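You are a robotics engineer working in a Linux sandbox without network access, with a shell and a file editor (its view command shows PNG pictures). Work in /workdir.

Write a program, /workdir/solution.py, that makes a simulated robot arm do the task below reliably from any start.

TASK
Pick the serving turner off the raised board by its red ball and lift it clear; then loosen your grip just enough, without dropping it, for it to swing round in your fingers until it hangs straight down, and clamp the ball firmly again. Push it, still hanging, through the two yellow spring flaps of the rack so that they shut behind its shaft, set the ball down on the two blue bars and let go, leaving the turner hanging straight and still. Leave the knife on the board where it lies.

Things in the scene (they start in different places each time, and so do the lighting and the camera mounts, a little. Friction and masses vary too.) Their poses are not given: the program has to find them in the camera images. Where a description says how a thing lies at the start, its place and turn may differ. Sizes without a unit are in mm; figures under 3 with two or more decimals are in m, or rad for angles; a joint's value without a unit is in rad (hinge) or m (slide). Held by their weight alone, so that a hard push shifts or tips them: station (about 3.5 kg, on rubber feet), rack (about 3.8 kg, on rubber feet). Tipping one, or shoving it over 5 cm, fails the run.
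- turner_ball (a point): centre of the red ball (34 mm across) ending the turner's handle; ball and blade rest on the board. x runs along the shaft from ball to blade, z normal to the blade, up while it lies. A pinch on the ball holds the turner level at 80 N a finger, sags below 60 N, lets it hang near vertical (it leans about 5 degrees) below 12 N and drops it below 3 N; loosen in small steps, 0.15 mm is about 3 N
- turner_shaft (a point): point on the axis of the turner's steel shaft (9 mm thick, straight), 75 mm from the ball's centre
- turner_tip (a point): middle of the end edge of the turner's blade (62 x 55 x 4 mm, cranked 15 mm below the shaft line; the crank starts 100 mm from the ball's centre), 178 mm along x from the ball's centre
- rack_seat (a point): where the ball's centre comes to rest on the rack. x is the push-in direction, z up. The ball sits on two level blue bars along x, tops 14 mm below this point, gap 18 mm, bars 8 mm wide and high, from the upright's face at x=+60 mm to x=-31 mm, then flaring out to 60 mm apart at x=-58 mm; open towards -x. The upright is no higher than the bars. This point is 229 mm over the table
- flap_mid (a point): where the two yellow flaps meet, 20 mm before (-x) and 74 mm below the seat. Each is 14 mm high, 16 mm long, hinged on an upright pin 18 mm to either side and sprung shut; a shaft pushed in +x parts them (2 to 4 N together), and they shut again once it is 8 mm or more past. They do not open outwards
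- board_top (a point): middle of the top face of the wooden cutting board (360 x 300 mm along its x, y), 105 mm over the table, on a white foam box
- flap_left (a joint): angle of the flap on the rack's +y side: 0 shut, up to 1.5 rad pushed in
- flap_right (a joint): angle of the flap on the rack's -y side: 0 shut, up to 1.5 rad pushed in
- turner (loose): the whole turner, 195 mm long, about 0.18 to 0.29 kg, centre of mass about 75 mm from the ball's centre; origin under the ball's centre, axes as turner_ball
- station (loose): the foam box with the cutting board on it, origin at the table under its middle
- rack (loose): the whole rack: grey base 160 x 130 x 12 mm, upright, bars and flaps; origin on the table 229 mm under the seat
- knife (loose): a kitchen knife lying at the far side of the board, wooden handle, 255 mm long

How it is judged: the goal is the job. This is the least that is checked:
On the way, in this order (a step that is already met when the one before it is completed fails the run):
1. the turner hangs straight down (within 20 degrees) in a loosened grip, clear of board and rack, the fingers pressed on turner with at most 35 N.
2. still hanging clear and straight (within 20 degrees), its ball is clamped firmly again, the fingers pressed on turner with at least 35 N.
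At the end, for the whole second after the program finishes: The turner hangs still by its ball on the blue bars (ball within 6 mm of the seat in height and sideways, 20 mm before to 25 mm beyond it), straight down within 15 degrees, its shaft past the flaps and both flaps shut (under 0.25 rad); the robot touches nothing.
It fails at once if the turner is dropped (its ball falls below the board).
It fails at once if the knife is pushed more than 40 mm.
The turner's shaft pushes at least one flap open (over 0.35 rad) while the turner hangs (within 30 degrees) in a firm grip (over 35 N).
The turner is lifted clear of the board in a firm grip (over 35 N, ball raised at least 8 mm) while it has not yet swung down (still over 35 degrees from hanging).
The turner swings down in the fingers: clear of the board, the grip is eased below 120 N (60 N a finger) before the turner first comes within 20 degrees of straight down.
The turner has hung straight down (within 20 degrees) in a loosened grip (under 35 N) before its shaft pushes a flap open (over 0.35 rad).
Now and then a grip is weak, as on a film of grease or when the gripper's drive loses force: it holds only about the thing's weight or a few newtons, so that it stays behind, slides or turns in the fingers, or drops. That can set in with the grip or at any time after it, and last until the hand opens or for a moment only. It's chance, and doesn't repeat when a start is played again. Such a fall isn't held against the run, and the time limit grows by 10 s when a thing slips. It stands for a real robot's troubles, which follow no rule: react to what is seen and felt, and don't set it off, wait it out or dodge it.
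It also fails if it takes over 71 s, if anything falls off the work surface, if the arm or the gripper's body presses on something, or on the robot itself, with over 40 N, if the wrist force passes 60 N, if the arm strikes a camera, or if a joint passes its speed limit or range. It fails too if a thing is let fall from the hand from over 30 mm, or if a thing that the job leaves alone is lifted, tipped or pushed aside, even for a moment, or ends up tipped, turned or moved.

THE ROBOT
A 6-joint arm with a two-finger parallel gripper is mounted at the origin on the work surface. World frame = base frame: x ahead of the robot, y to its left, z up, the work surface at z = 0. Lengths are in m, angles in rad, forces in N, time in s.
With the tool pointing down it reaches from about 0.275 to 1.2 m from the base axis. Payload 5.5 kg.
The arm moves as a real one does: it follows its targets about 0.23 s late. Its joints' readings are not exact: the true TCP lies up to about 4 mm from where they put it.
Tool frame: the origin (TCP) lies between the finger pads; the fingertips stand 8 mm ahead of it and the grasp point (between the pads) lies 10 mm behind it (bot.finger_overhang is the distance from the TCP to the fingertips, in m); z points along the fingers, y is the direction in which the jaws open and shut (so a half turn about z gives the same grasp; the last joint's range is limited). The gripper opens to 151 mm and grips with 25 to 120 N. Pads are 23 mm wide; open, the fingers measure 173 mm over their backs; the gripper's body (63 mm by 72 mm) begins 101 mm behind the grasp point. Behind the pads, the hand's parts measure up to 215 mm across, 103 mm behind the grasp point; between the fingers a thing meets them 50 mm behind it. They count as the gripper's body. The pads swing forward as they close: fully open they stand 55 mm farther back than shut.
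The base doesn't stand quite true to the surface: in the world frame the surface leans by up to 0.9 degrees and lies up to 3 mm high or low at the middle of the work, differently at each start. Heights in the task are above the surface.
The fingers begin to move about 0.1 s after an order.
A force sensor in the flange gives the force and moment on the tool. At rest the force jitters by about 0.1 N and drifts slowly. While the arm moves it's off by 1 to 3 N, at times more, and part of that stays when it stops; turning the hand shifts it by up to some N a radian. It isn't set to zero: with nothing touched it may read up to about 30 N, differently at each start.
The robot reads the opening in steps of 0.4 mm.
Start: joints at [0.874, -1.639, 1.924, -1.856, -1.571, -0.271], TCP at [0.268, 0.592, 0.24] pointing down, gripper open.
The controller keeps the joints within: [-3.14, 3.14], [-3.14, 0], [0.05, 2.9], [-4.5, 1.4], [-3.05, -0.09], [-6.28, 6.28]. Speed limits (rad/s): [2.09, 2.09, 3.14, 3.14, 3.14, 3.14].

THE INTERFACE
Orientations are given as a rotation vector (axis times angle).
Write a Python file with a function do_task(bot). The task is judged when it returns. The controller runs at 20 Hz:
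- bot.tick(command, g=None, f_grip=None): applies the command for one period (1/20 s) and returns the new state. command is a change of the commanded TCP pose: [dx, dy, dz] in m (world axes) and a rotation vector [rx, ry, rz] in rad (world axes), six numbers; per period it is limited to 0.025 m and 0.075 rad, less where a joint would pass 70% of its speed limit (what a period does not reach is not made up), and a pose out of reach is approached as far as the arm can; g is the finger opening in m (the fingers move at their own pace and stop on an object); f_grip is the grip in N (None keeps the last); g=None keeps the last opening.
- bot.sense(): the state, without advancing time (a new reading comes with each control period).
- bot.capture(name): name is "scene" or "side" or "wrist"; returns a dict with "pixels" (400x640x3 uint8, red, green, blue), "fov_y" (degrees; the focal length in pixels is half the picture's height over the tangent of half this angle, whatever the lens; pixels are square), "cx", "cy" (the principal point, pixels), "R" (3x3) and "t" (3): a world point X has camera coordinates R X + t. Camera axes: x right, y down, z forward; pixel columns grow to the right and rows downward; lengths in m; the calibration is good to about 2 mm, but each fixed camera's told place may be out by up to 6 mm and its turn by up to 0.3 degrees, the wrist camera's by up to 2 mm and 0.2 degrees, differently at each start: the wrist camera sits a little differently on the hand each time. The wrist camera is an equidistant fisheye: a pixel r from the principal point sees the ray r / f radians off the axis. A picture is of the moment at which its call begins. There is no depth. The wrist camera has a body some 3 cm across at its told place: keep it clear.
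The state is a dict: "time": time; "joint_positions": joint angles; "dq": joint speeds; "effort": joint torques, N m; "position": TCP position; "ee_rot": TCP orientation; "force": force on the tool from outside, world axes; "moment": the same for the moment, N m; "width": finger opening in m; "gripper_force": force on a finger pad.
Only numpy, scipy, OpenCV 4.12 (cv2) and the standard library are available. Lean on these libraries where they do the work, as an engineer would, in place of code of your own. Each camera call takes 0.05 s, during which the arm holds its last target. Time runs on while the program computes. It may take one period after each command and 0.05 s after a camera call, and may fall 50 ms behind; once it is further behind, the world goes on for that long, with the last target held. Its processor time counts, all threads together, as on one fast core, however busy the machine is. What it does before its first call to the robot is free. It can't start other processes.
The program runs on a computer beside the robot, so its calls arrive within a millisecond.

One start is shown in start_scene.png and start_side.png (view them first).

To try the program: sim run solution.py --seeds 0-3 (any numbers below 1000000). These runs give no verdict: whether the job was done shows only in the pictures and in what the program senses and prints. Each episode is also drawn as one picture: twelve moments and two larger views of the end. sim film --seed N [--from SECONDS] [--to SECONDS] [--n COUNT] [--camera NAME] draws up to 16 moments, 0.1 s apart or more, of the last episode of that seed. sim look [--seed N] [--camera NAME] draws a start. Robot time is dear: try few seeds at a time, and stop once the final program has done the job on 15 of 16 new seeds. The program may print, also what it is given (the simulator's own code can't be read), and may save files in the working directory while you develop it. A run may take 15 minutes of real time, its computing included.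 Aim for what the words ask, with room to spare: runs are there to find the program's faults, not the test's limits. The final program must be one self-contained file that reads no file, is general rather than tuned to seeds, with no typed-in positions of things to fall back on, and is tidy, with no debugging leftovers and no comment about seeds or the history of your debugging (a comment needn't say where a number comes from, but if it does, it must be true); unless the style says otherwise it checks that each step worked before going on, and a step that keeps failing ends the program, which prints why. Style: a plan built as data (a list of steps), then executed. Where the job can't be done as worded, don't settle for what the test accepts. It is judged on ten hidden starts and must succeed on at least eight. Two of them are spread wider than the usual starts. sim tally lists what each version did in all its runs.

View /workdir/start_scene.png

View /workdir/start_side.png

```bash
cd /workdir; ls -la; sim --help; sim run --help; sim look --help; sim film --help; nproc; python3 -c "import numpy,scipy,cv2;print(numpy.__version__,scipy.__version__,cv2.__version__)"
```

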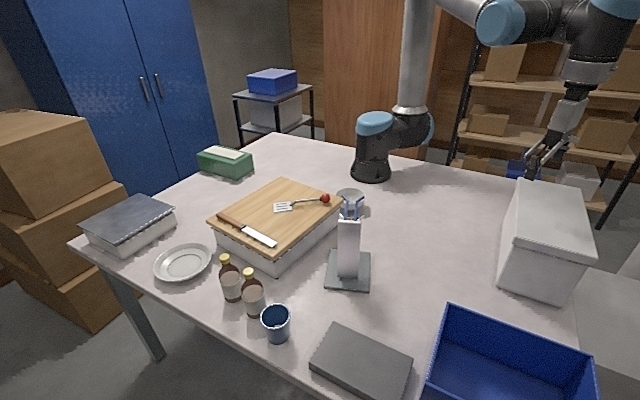

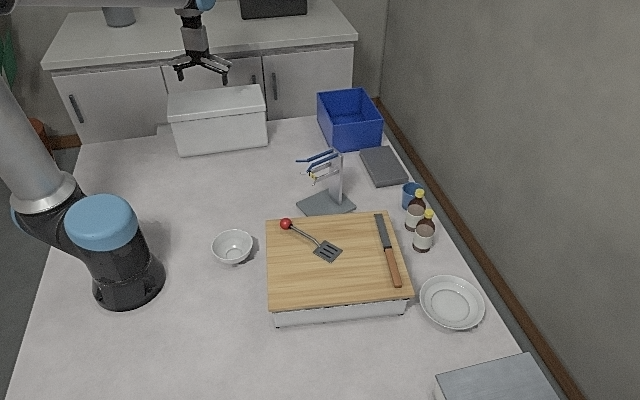

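```text
total 772
drwxr-xr-x  3 agent agent   4096 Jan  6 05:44 .
drwxr-xr-x 23 root  root    4096 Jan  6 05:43 ..
drwxr-xr-x  2 agent agent   4096 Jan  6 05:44 pics
-rw-r--r--  1 agent agent 399775 Jan  1  1970 start_scene.png
-rw-r--r--  1 agent agent 375933 Jan  1  1970 start_side.png
usage: sim [-h] {run,look,film,tally} ...

positional arguments:
  {run,look,film,tally}

options:
  -h, --help            show this help message and exit
usage: sim run [-h] [--seeds SEEDS] [--film] program

positional arguments:
  program

options:
  -h, --help     show this help message and exit
  --seeds SEEDS
  --film
usage: sim look [-h] [--seed SEED] [--camera CAMERA]

options:
  -h, --help       show this help message and exit
  --seed SEED
  --camera CAMERA
usage: sim film [-h] [--seed SEED] [--from START] [--to STOP] [--n N]
                [--camera CAMERA]

options:
  -h, --help       show this help message and exit
  --seed SEED
  --from START
  --to STOP
  --n N
  --camera CAMERA
4
2.3.5 1.16.1 4.12.0
```

```bash
cd /workdir; for s in 0 1 2 3 4 5; do sim look --seed $s; done; sim look --seed 0 --camera wrist; ls pics; sim tally
```

```text
picture: /workdir/pics/look_1.png
picture: /workdir/pics/look_2.png
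picture: /workdir/pics/look_3.png
picture: /workdir/pics/look_4.png
picture: /workdir/pics/look_5.png
picture: /workdir/pics/look_6.png
picture: /workdir/pics/look_7.png
look_1.png
look_2.png
look_3.png
look_4.png
look_5.png
look_6.png
look_7.png
no runs yet
```

```bash
cd /workdir; for s in 0 1 2 3 4 5; do sim look --seed $s --camera side; done; python3 -c "
import cv2,numpy as np
I=[cv2.imread(f'pics/look_{i}.png') for i in range(1,14)]
print([i.shape for i in I])
cv2.imwrite('m1.png',np.vstack([np.hstack(I[k:k+2]) for k in (0,2,4)]))
cv2.imwrite('m2.png',np.vstack([np.hstack(I[k:k+2]) for k in (7,9,11)]))
"
```

View /workdir/m1.png

View /workdir/m2.png

View /workdir/pics/look_7.png

```text
picture: /workdir/pics/look_8.png
picture: /workdir/pics/look_9.png
picture: /workdir/pics/look_10.png
picture: /workdir/pics/look_11.png
picture: /workdir/pics/look_12.png
picture: /workdir/pics/look_13.png
[(400, 640, 3), (400, 640, 3), (400, 640, 3), (400, 640, 3), (400, 640, 3), (400, 640, 3), (400, 640, 3), (400, 640, 3), (400, 640, 3), (400, 640, 3), (400, 640, 3), (400, 640, 3), (400, 640, 3)]
```

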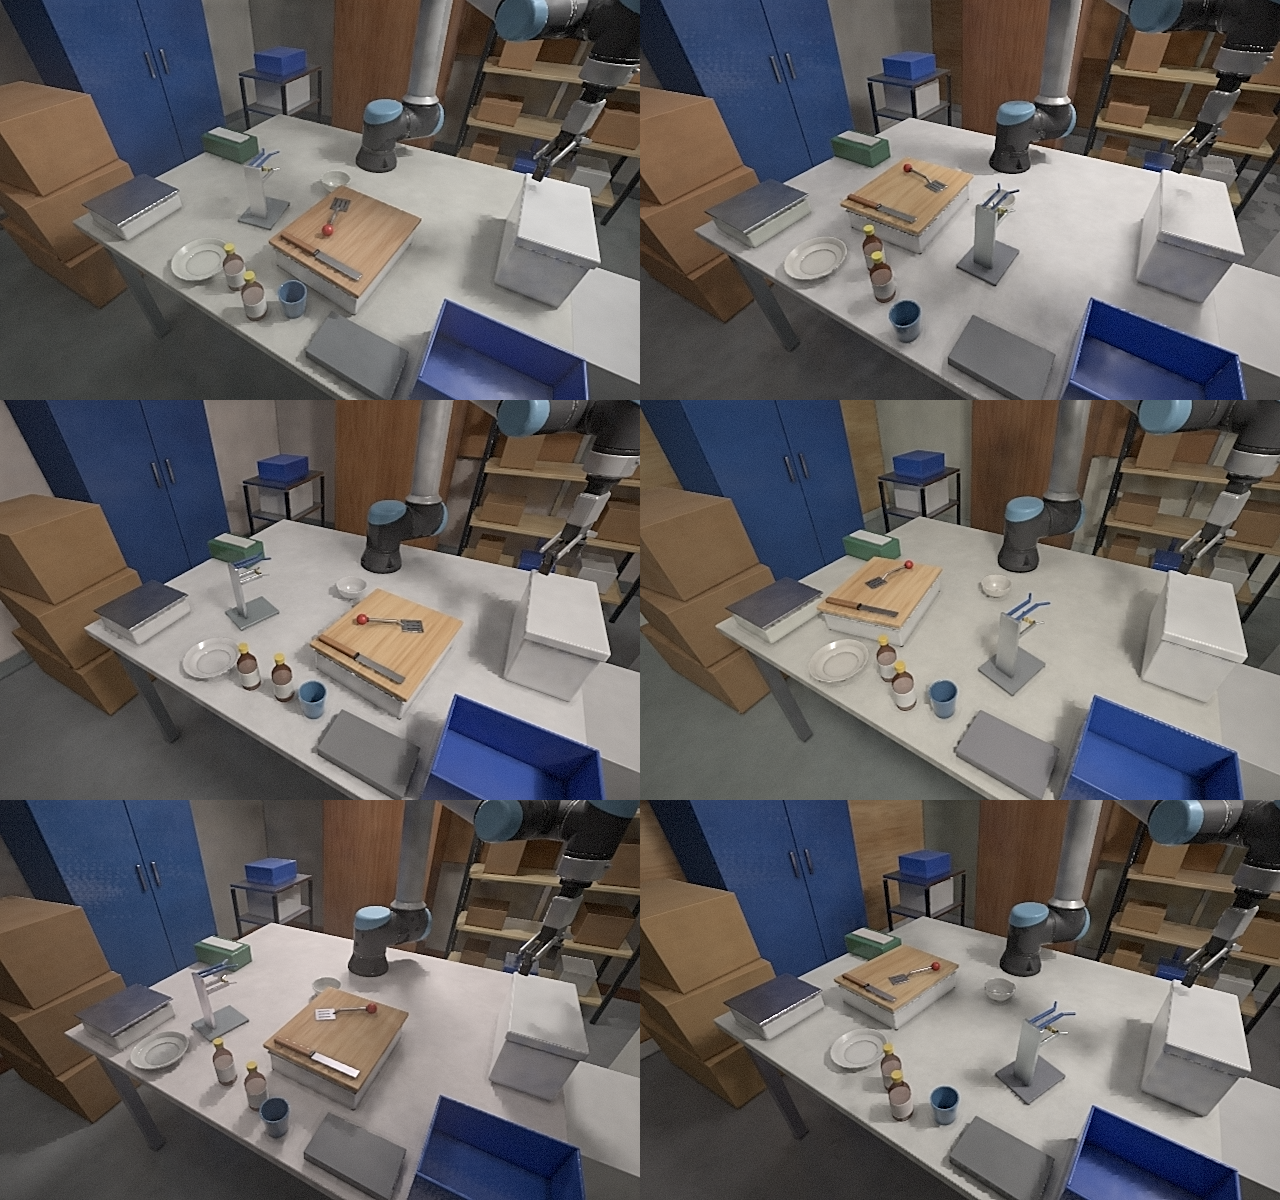

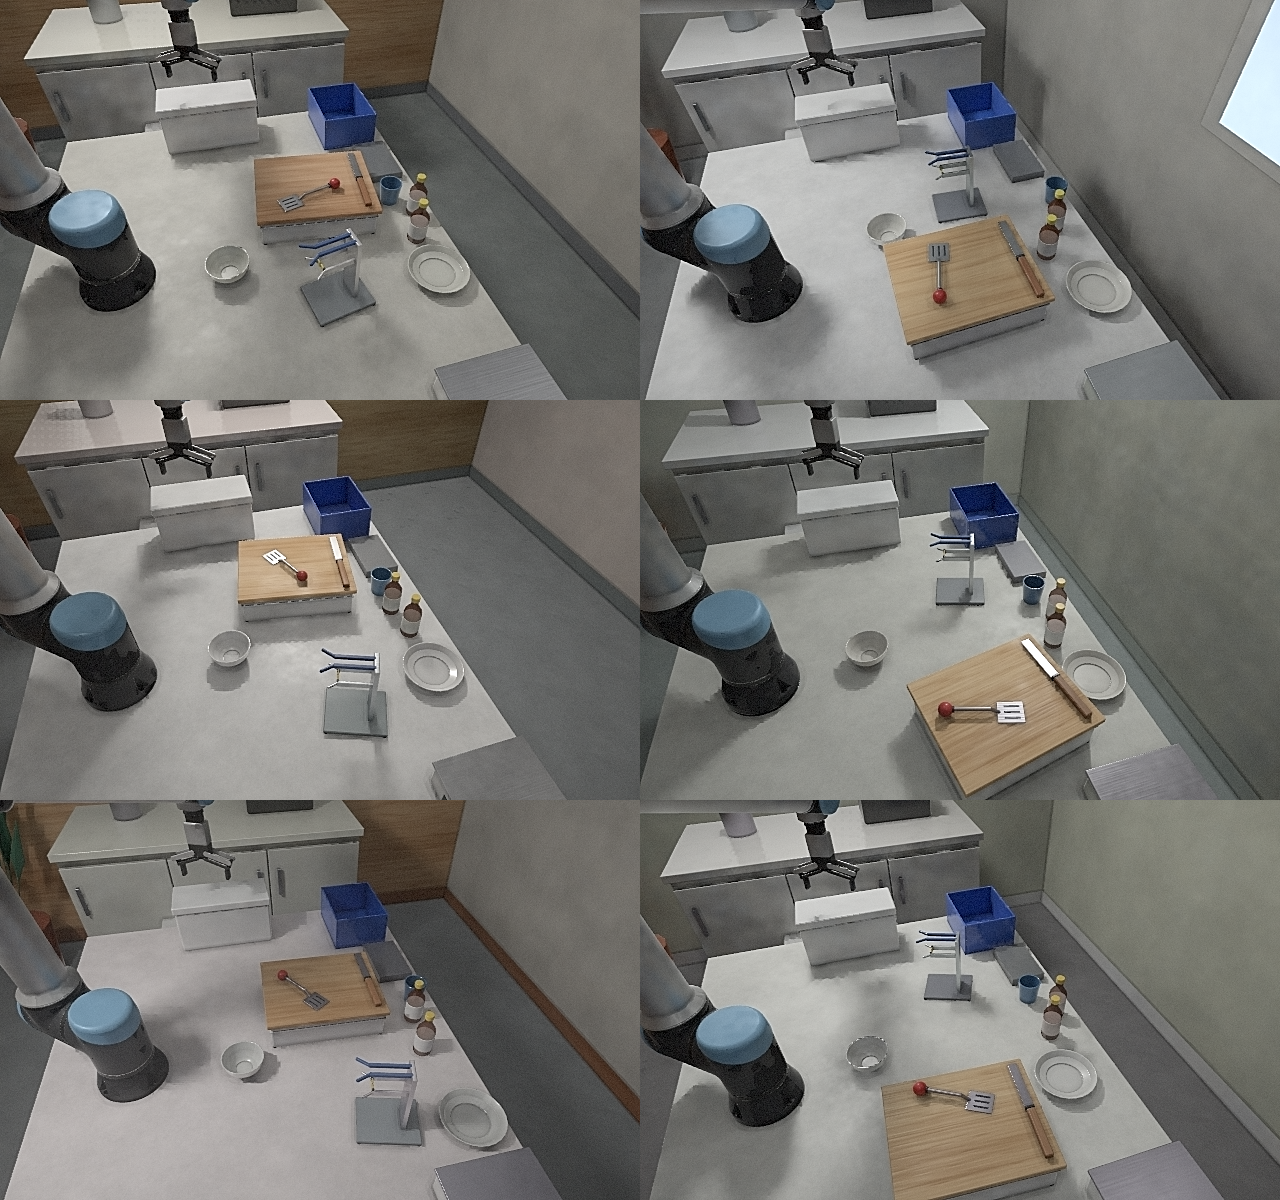

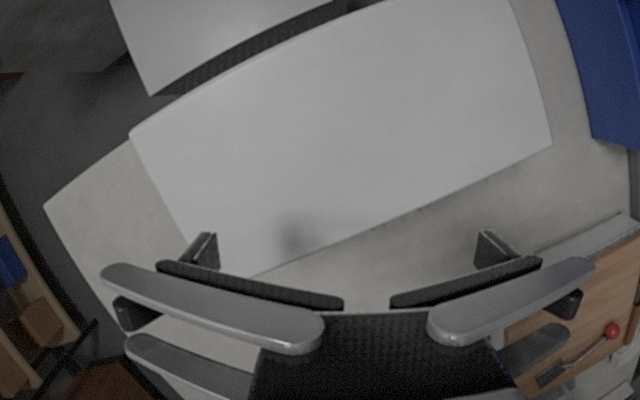

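```bash
cd /workdir; mkdir -p data; cat > probe0.py <<'E'
import numpy as np, pickle, time, os
def do_task(bot):
    s=bot.sense()
    d={n:bot.capture(n) for n in ("scene","side","wrist")}
    d['s']=s
    n=len([f for f in os.listdir('data') if f.startswith('st_')])
    tag='%08x'%(int(d['scene']['t'][0]*1e9)&0xffffffff)
    pickle.dump(d,open(f'data/st_{tag}.pkl','wb'))
    print(tag,s, bot.finger_overhang,[a for a in dir(bot) if a[0]!='_'])
    for n in ("scene","side","wrist"):
        c=d[n]; print(n,{k:v for k,v in c.items() if k!='pixels'}, -np.array(c['R']).T@c['t'])
E
time sim run probe0.py --seeds 0-1
```

```text
seed 0: ran (1.45 s)
  peaks (forces smoothed over 0.04 s; joint_speed as a share of its limit): {'wrist_N': 0.03, 'joint_speed': 0.0}
  printed:
    0ef6c7fb {'time': 0.0, 'joint_positions': array([ 0.87399082, -1.63870491,  1.92421738, -1.8562966 , -1.57080128,
           -0.27102384]), 'dq': array([ 3.91003464e-04, -1.20029039e-04, -6.91520071e-04, -5.55464625e-04,
           -5.13843511e-05, -1.15863609e-04]), 'effort': array([-1.88950147e-02, -4.08154082e+01, -4.70828223e+01, -4.49852880e+00,
           -3.38401417e-02,  3.87374483e-03]), 'position': array([0.26849234, 0.59196155, 0.24000194]), 'ee_rot': array([ 2.64064390e+00,  1.70192589e+00, -1.59753891e-05]), 'force': array([  4.4029384 ,   8.38234192, -14.03531225]), 'moment': array([ 0.20195747, -0.25432729, -0.08781613]), 'gripper_force': 0.0, 'width': 0.150921} 0.008 ['Unreachable', 'capture', 'finger_overhang', 'sense', 'tick']
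    scene {'fov_y': 66.02690665437638, 'cx': 320.09793927362193, 'cy': 204.72995597309833, 'R': array([[-0.51737623,  0.85561752,  0.01550801],
           [ 0.51551428,  0.32608442, -0.79241024],
           [-0.683057  , -0.40197962, -0.60979137]]), 't': array([ 0.25105408, -0.18782499,  1.42621567])} [1.20090247 0.41975018 0.71696622]
    side {'fov_y': 50.55652020769339, 'cx': 322.3902682385278, 'cy': 196.56117201378868, 'R': array([[ 0.96494993, -0.26241261,  0.0033555 ],
           [-0.17029408, -0.63583564, -0.7528034 ],
           [ 0.19967865,  0.72584617, -0.65823687]]), 't': array([-0.54887275,  0.23163465,  1.15125381])} [ 0.33919992 -0.83238273  0.93401479]
    wrist {'fov_y': 61.97383738563141, 'cx': 322.3694649934774, 'cy': 201.5074281672839, 'R': array([[ 9.10495290e-01, -4.13519254e-01,  3.90319827e-04],
           [-3.94087007e-01, -8.67422241e-01,  3.03766500e-01],
           [-1.25274725e-01, -2.76731788e-01, -9.52746431e-01]]), 't': array([0.0155429 , 0.5579927 , 0.65536778])} [0.28784696 0.67180366 0.45489376]
seed 1: ran (1.45 s)
  peaks (forces smoothed over 0.04 s; joint_speed as a share of its limit): {'wrist_N': 0.04, 'joint_speed': 0.0}
  printed:
    0d65d9d3 {'time': 0.0, 'joint_positions': array([ 0.8740019 , -1.63869472,  1.92420208, -1.85630767, -1.57079801,
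           -0.27099452]), 'dq': array([-1.93331428e-04, -9.95314780e-05, -9.80513025e-04,  4.00876752e-04,
            4.27918246e-04,  5.52210833e-04]), 'effort': array([-6.63429869e-01, -3.95920612e+01, -4.73083883e+01, -4.54408851e+00,
           -3.40047906e-02,  8.73662041e-03]), 'position': array([0.2684934 , 0.59197561, 0.2400071 ]), 'ee_rot': array([2.64066609e+00, 1.70190609e+00, 6.77252081e-06]), 'force': array([ 1.22613832, -8.04824541, -3.62073607]), 'moment': array([-0.08051557,  0.03784375, -0.10100628]), 'gripper_force': 0.0, 'width': 0.150921} 0.008 ['Unreachable', 'capture', 'finger_overhang', 'sense', 'tick']
    scene {'fov_y': 66.02690665437638, 'cx': 320.09793927362193, 'cy': 204.72995597309833, 'R': array([[-0.48465837,  0.87461135,  0.01269854],
           [ 0.50466239,  0.29145299, -0.81263216],
           [-0.71443833, -0.3874405 , -0.58263859]]), 't': array([ 0.22477871, -0.18954865,  1.40978432])} [1.21180292 0.40485805 0.66450705]
    side {'fov_y': 50.55652020769339, 'cx': 322.3902682385278, 'cy': 196.56117201378868, 'R': array([[ 0.95794223, -0.28508366, -0.03277178],
           [-0.21606269, -0.64139155, -0.73616153],
           [ 0.18884808,  0.71228098, -0.67601199]]), 't': array([-0.53506818,  0.26052167,  1.15684421])} [ 0.35038562 -0.80944092  0.95629145]
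    wrist {'fov_y': 61.97383738563141, 'cx': 322.3694649934774, 'cy': 201.5074281672839, 'R': array([[ 9.10495342e-01, -4.13519141e-01,  3.90259585e-04],
           [-3.94086860e-01, -8.67422247e-01,  3.03766676e-01],
           [-1.25274815e-01, -2.76731940e-01, -9.52746375e-01]]), 't': array([0.01554365, 0.55799255, 0.65536801])} [0.28784622 0.67180401 0.45489389]
2 run

real	0m2.911s
user	0m0.035s
sys	0m0.008s
```

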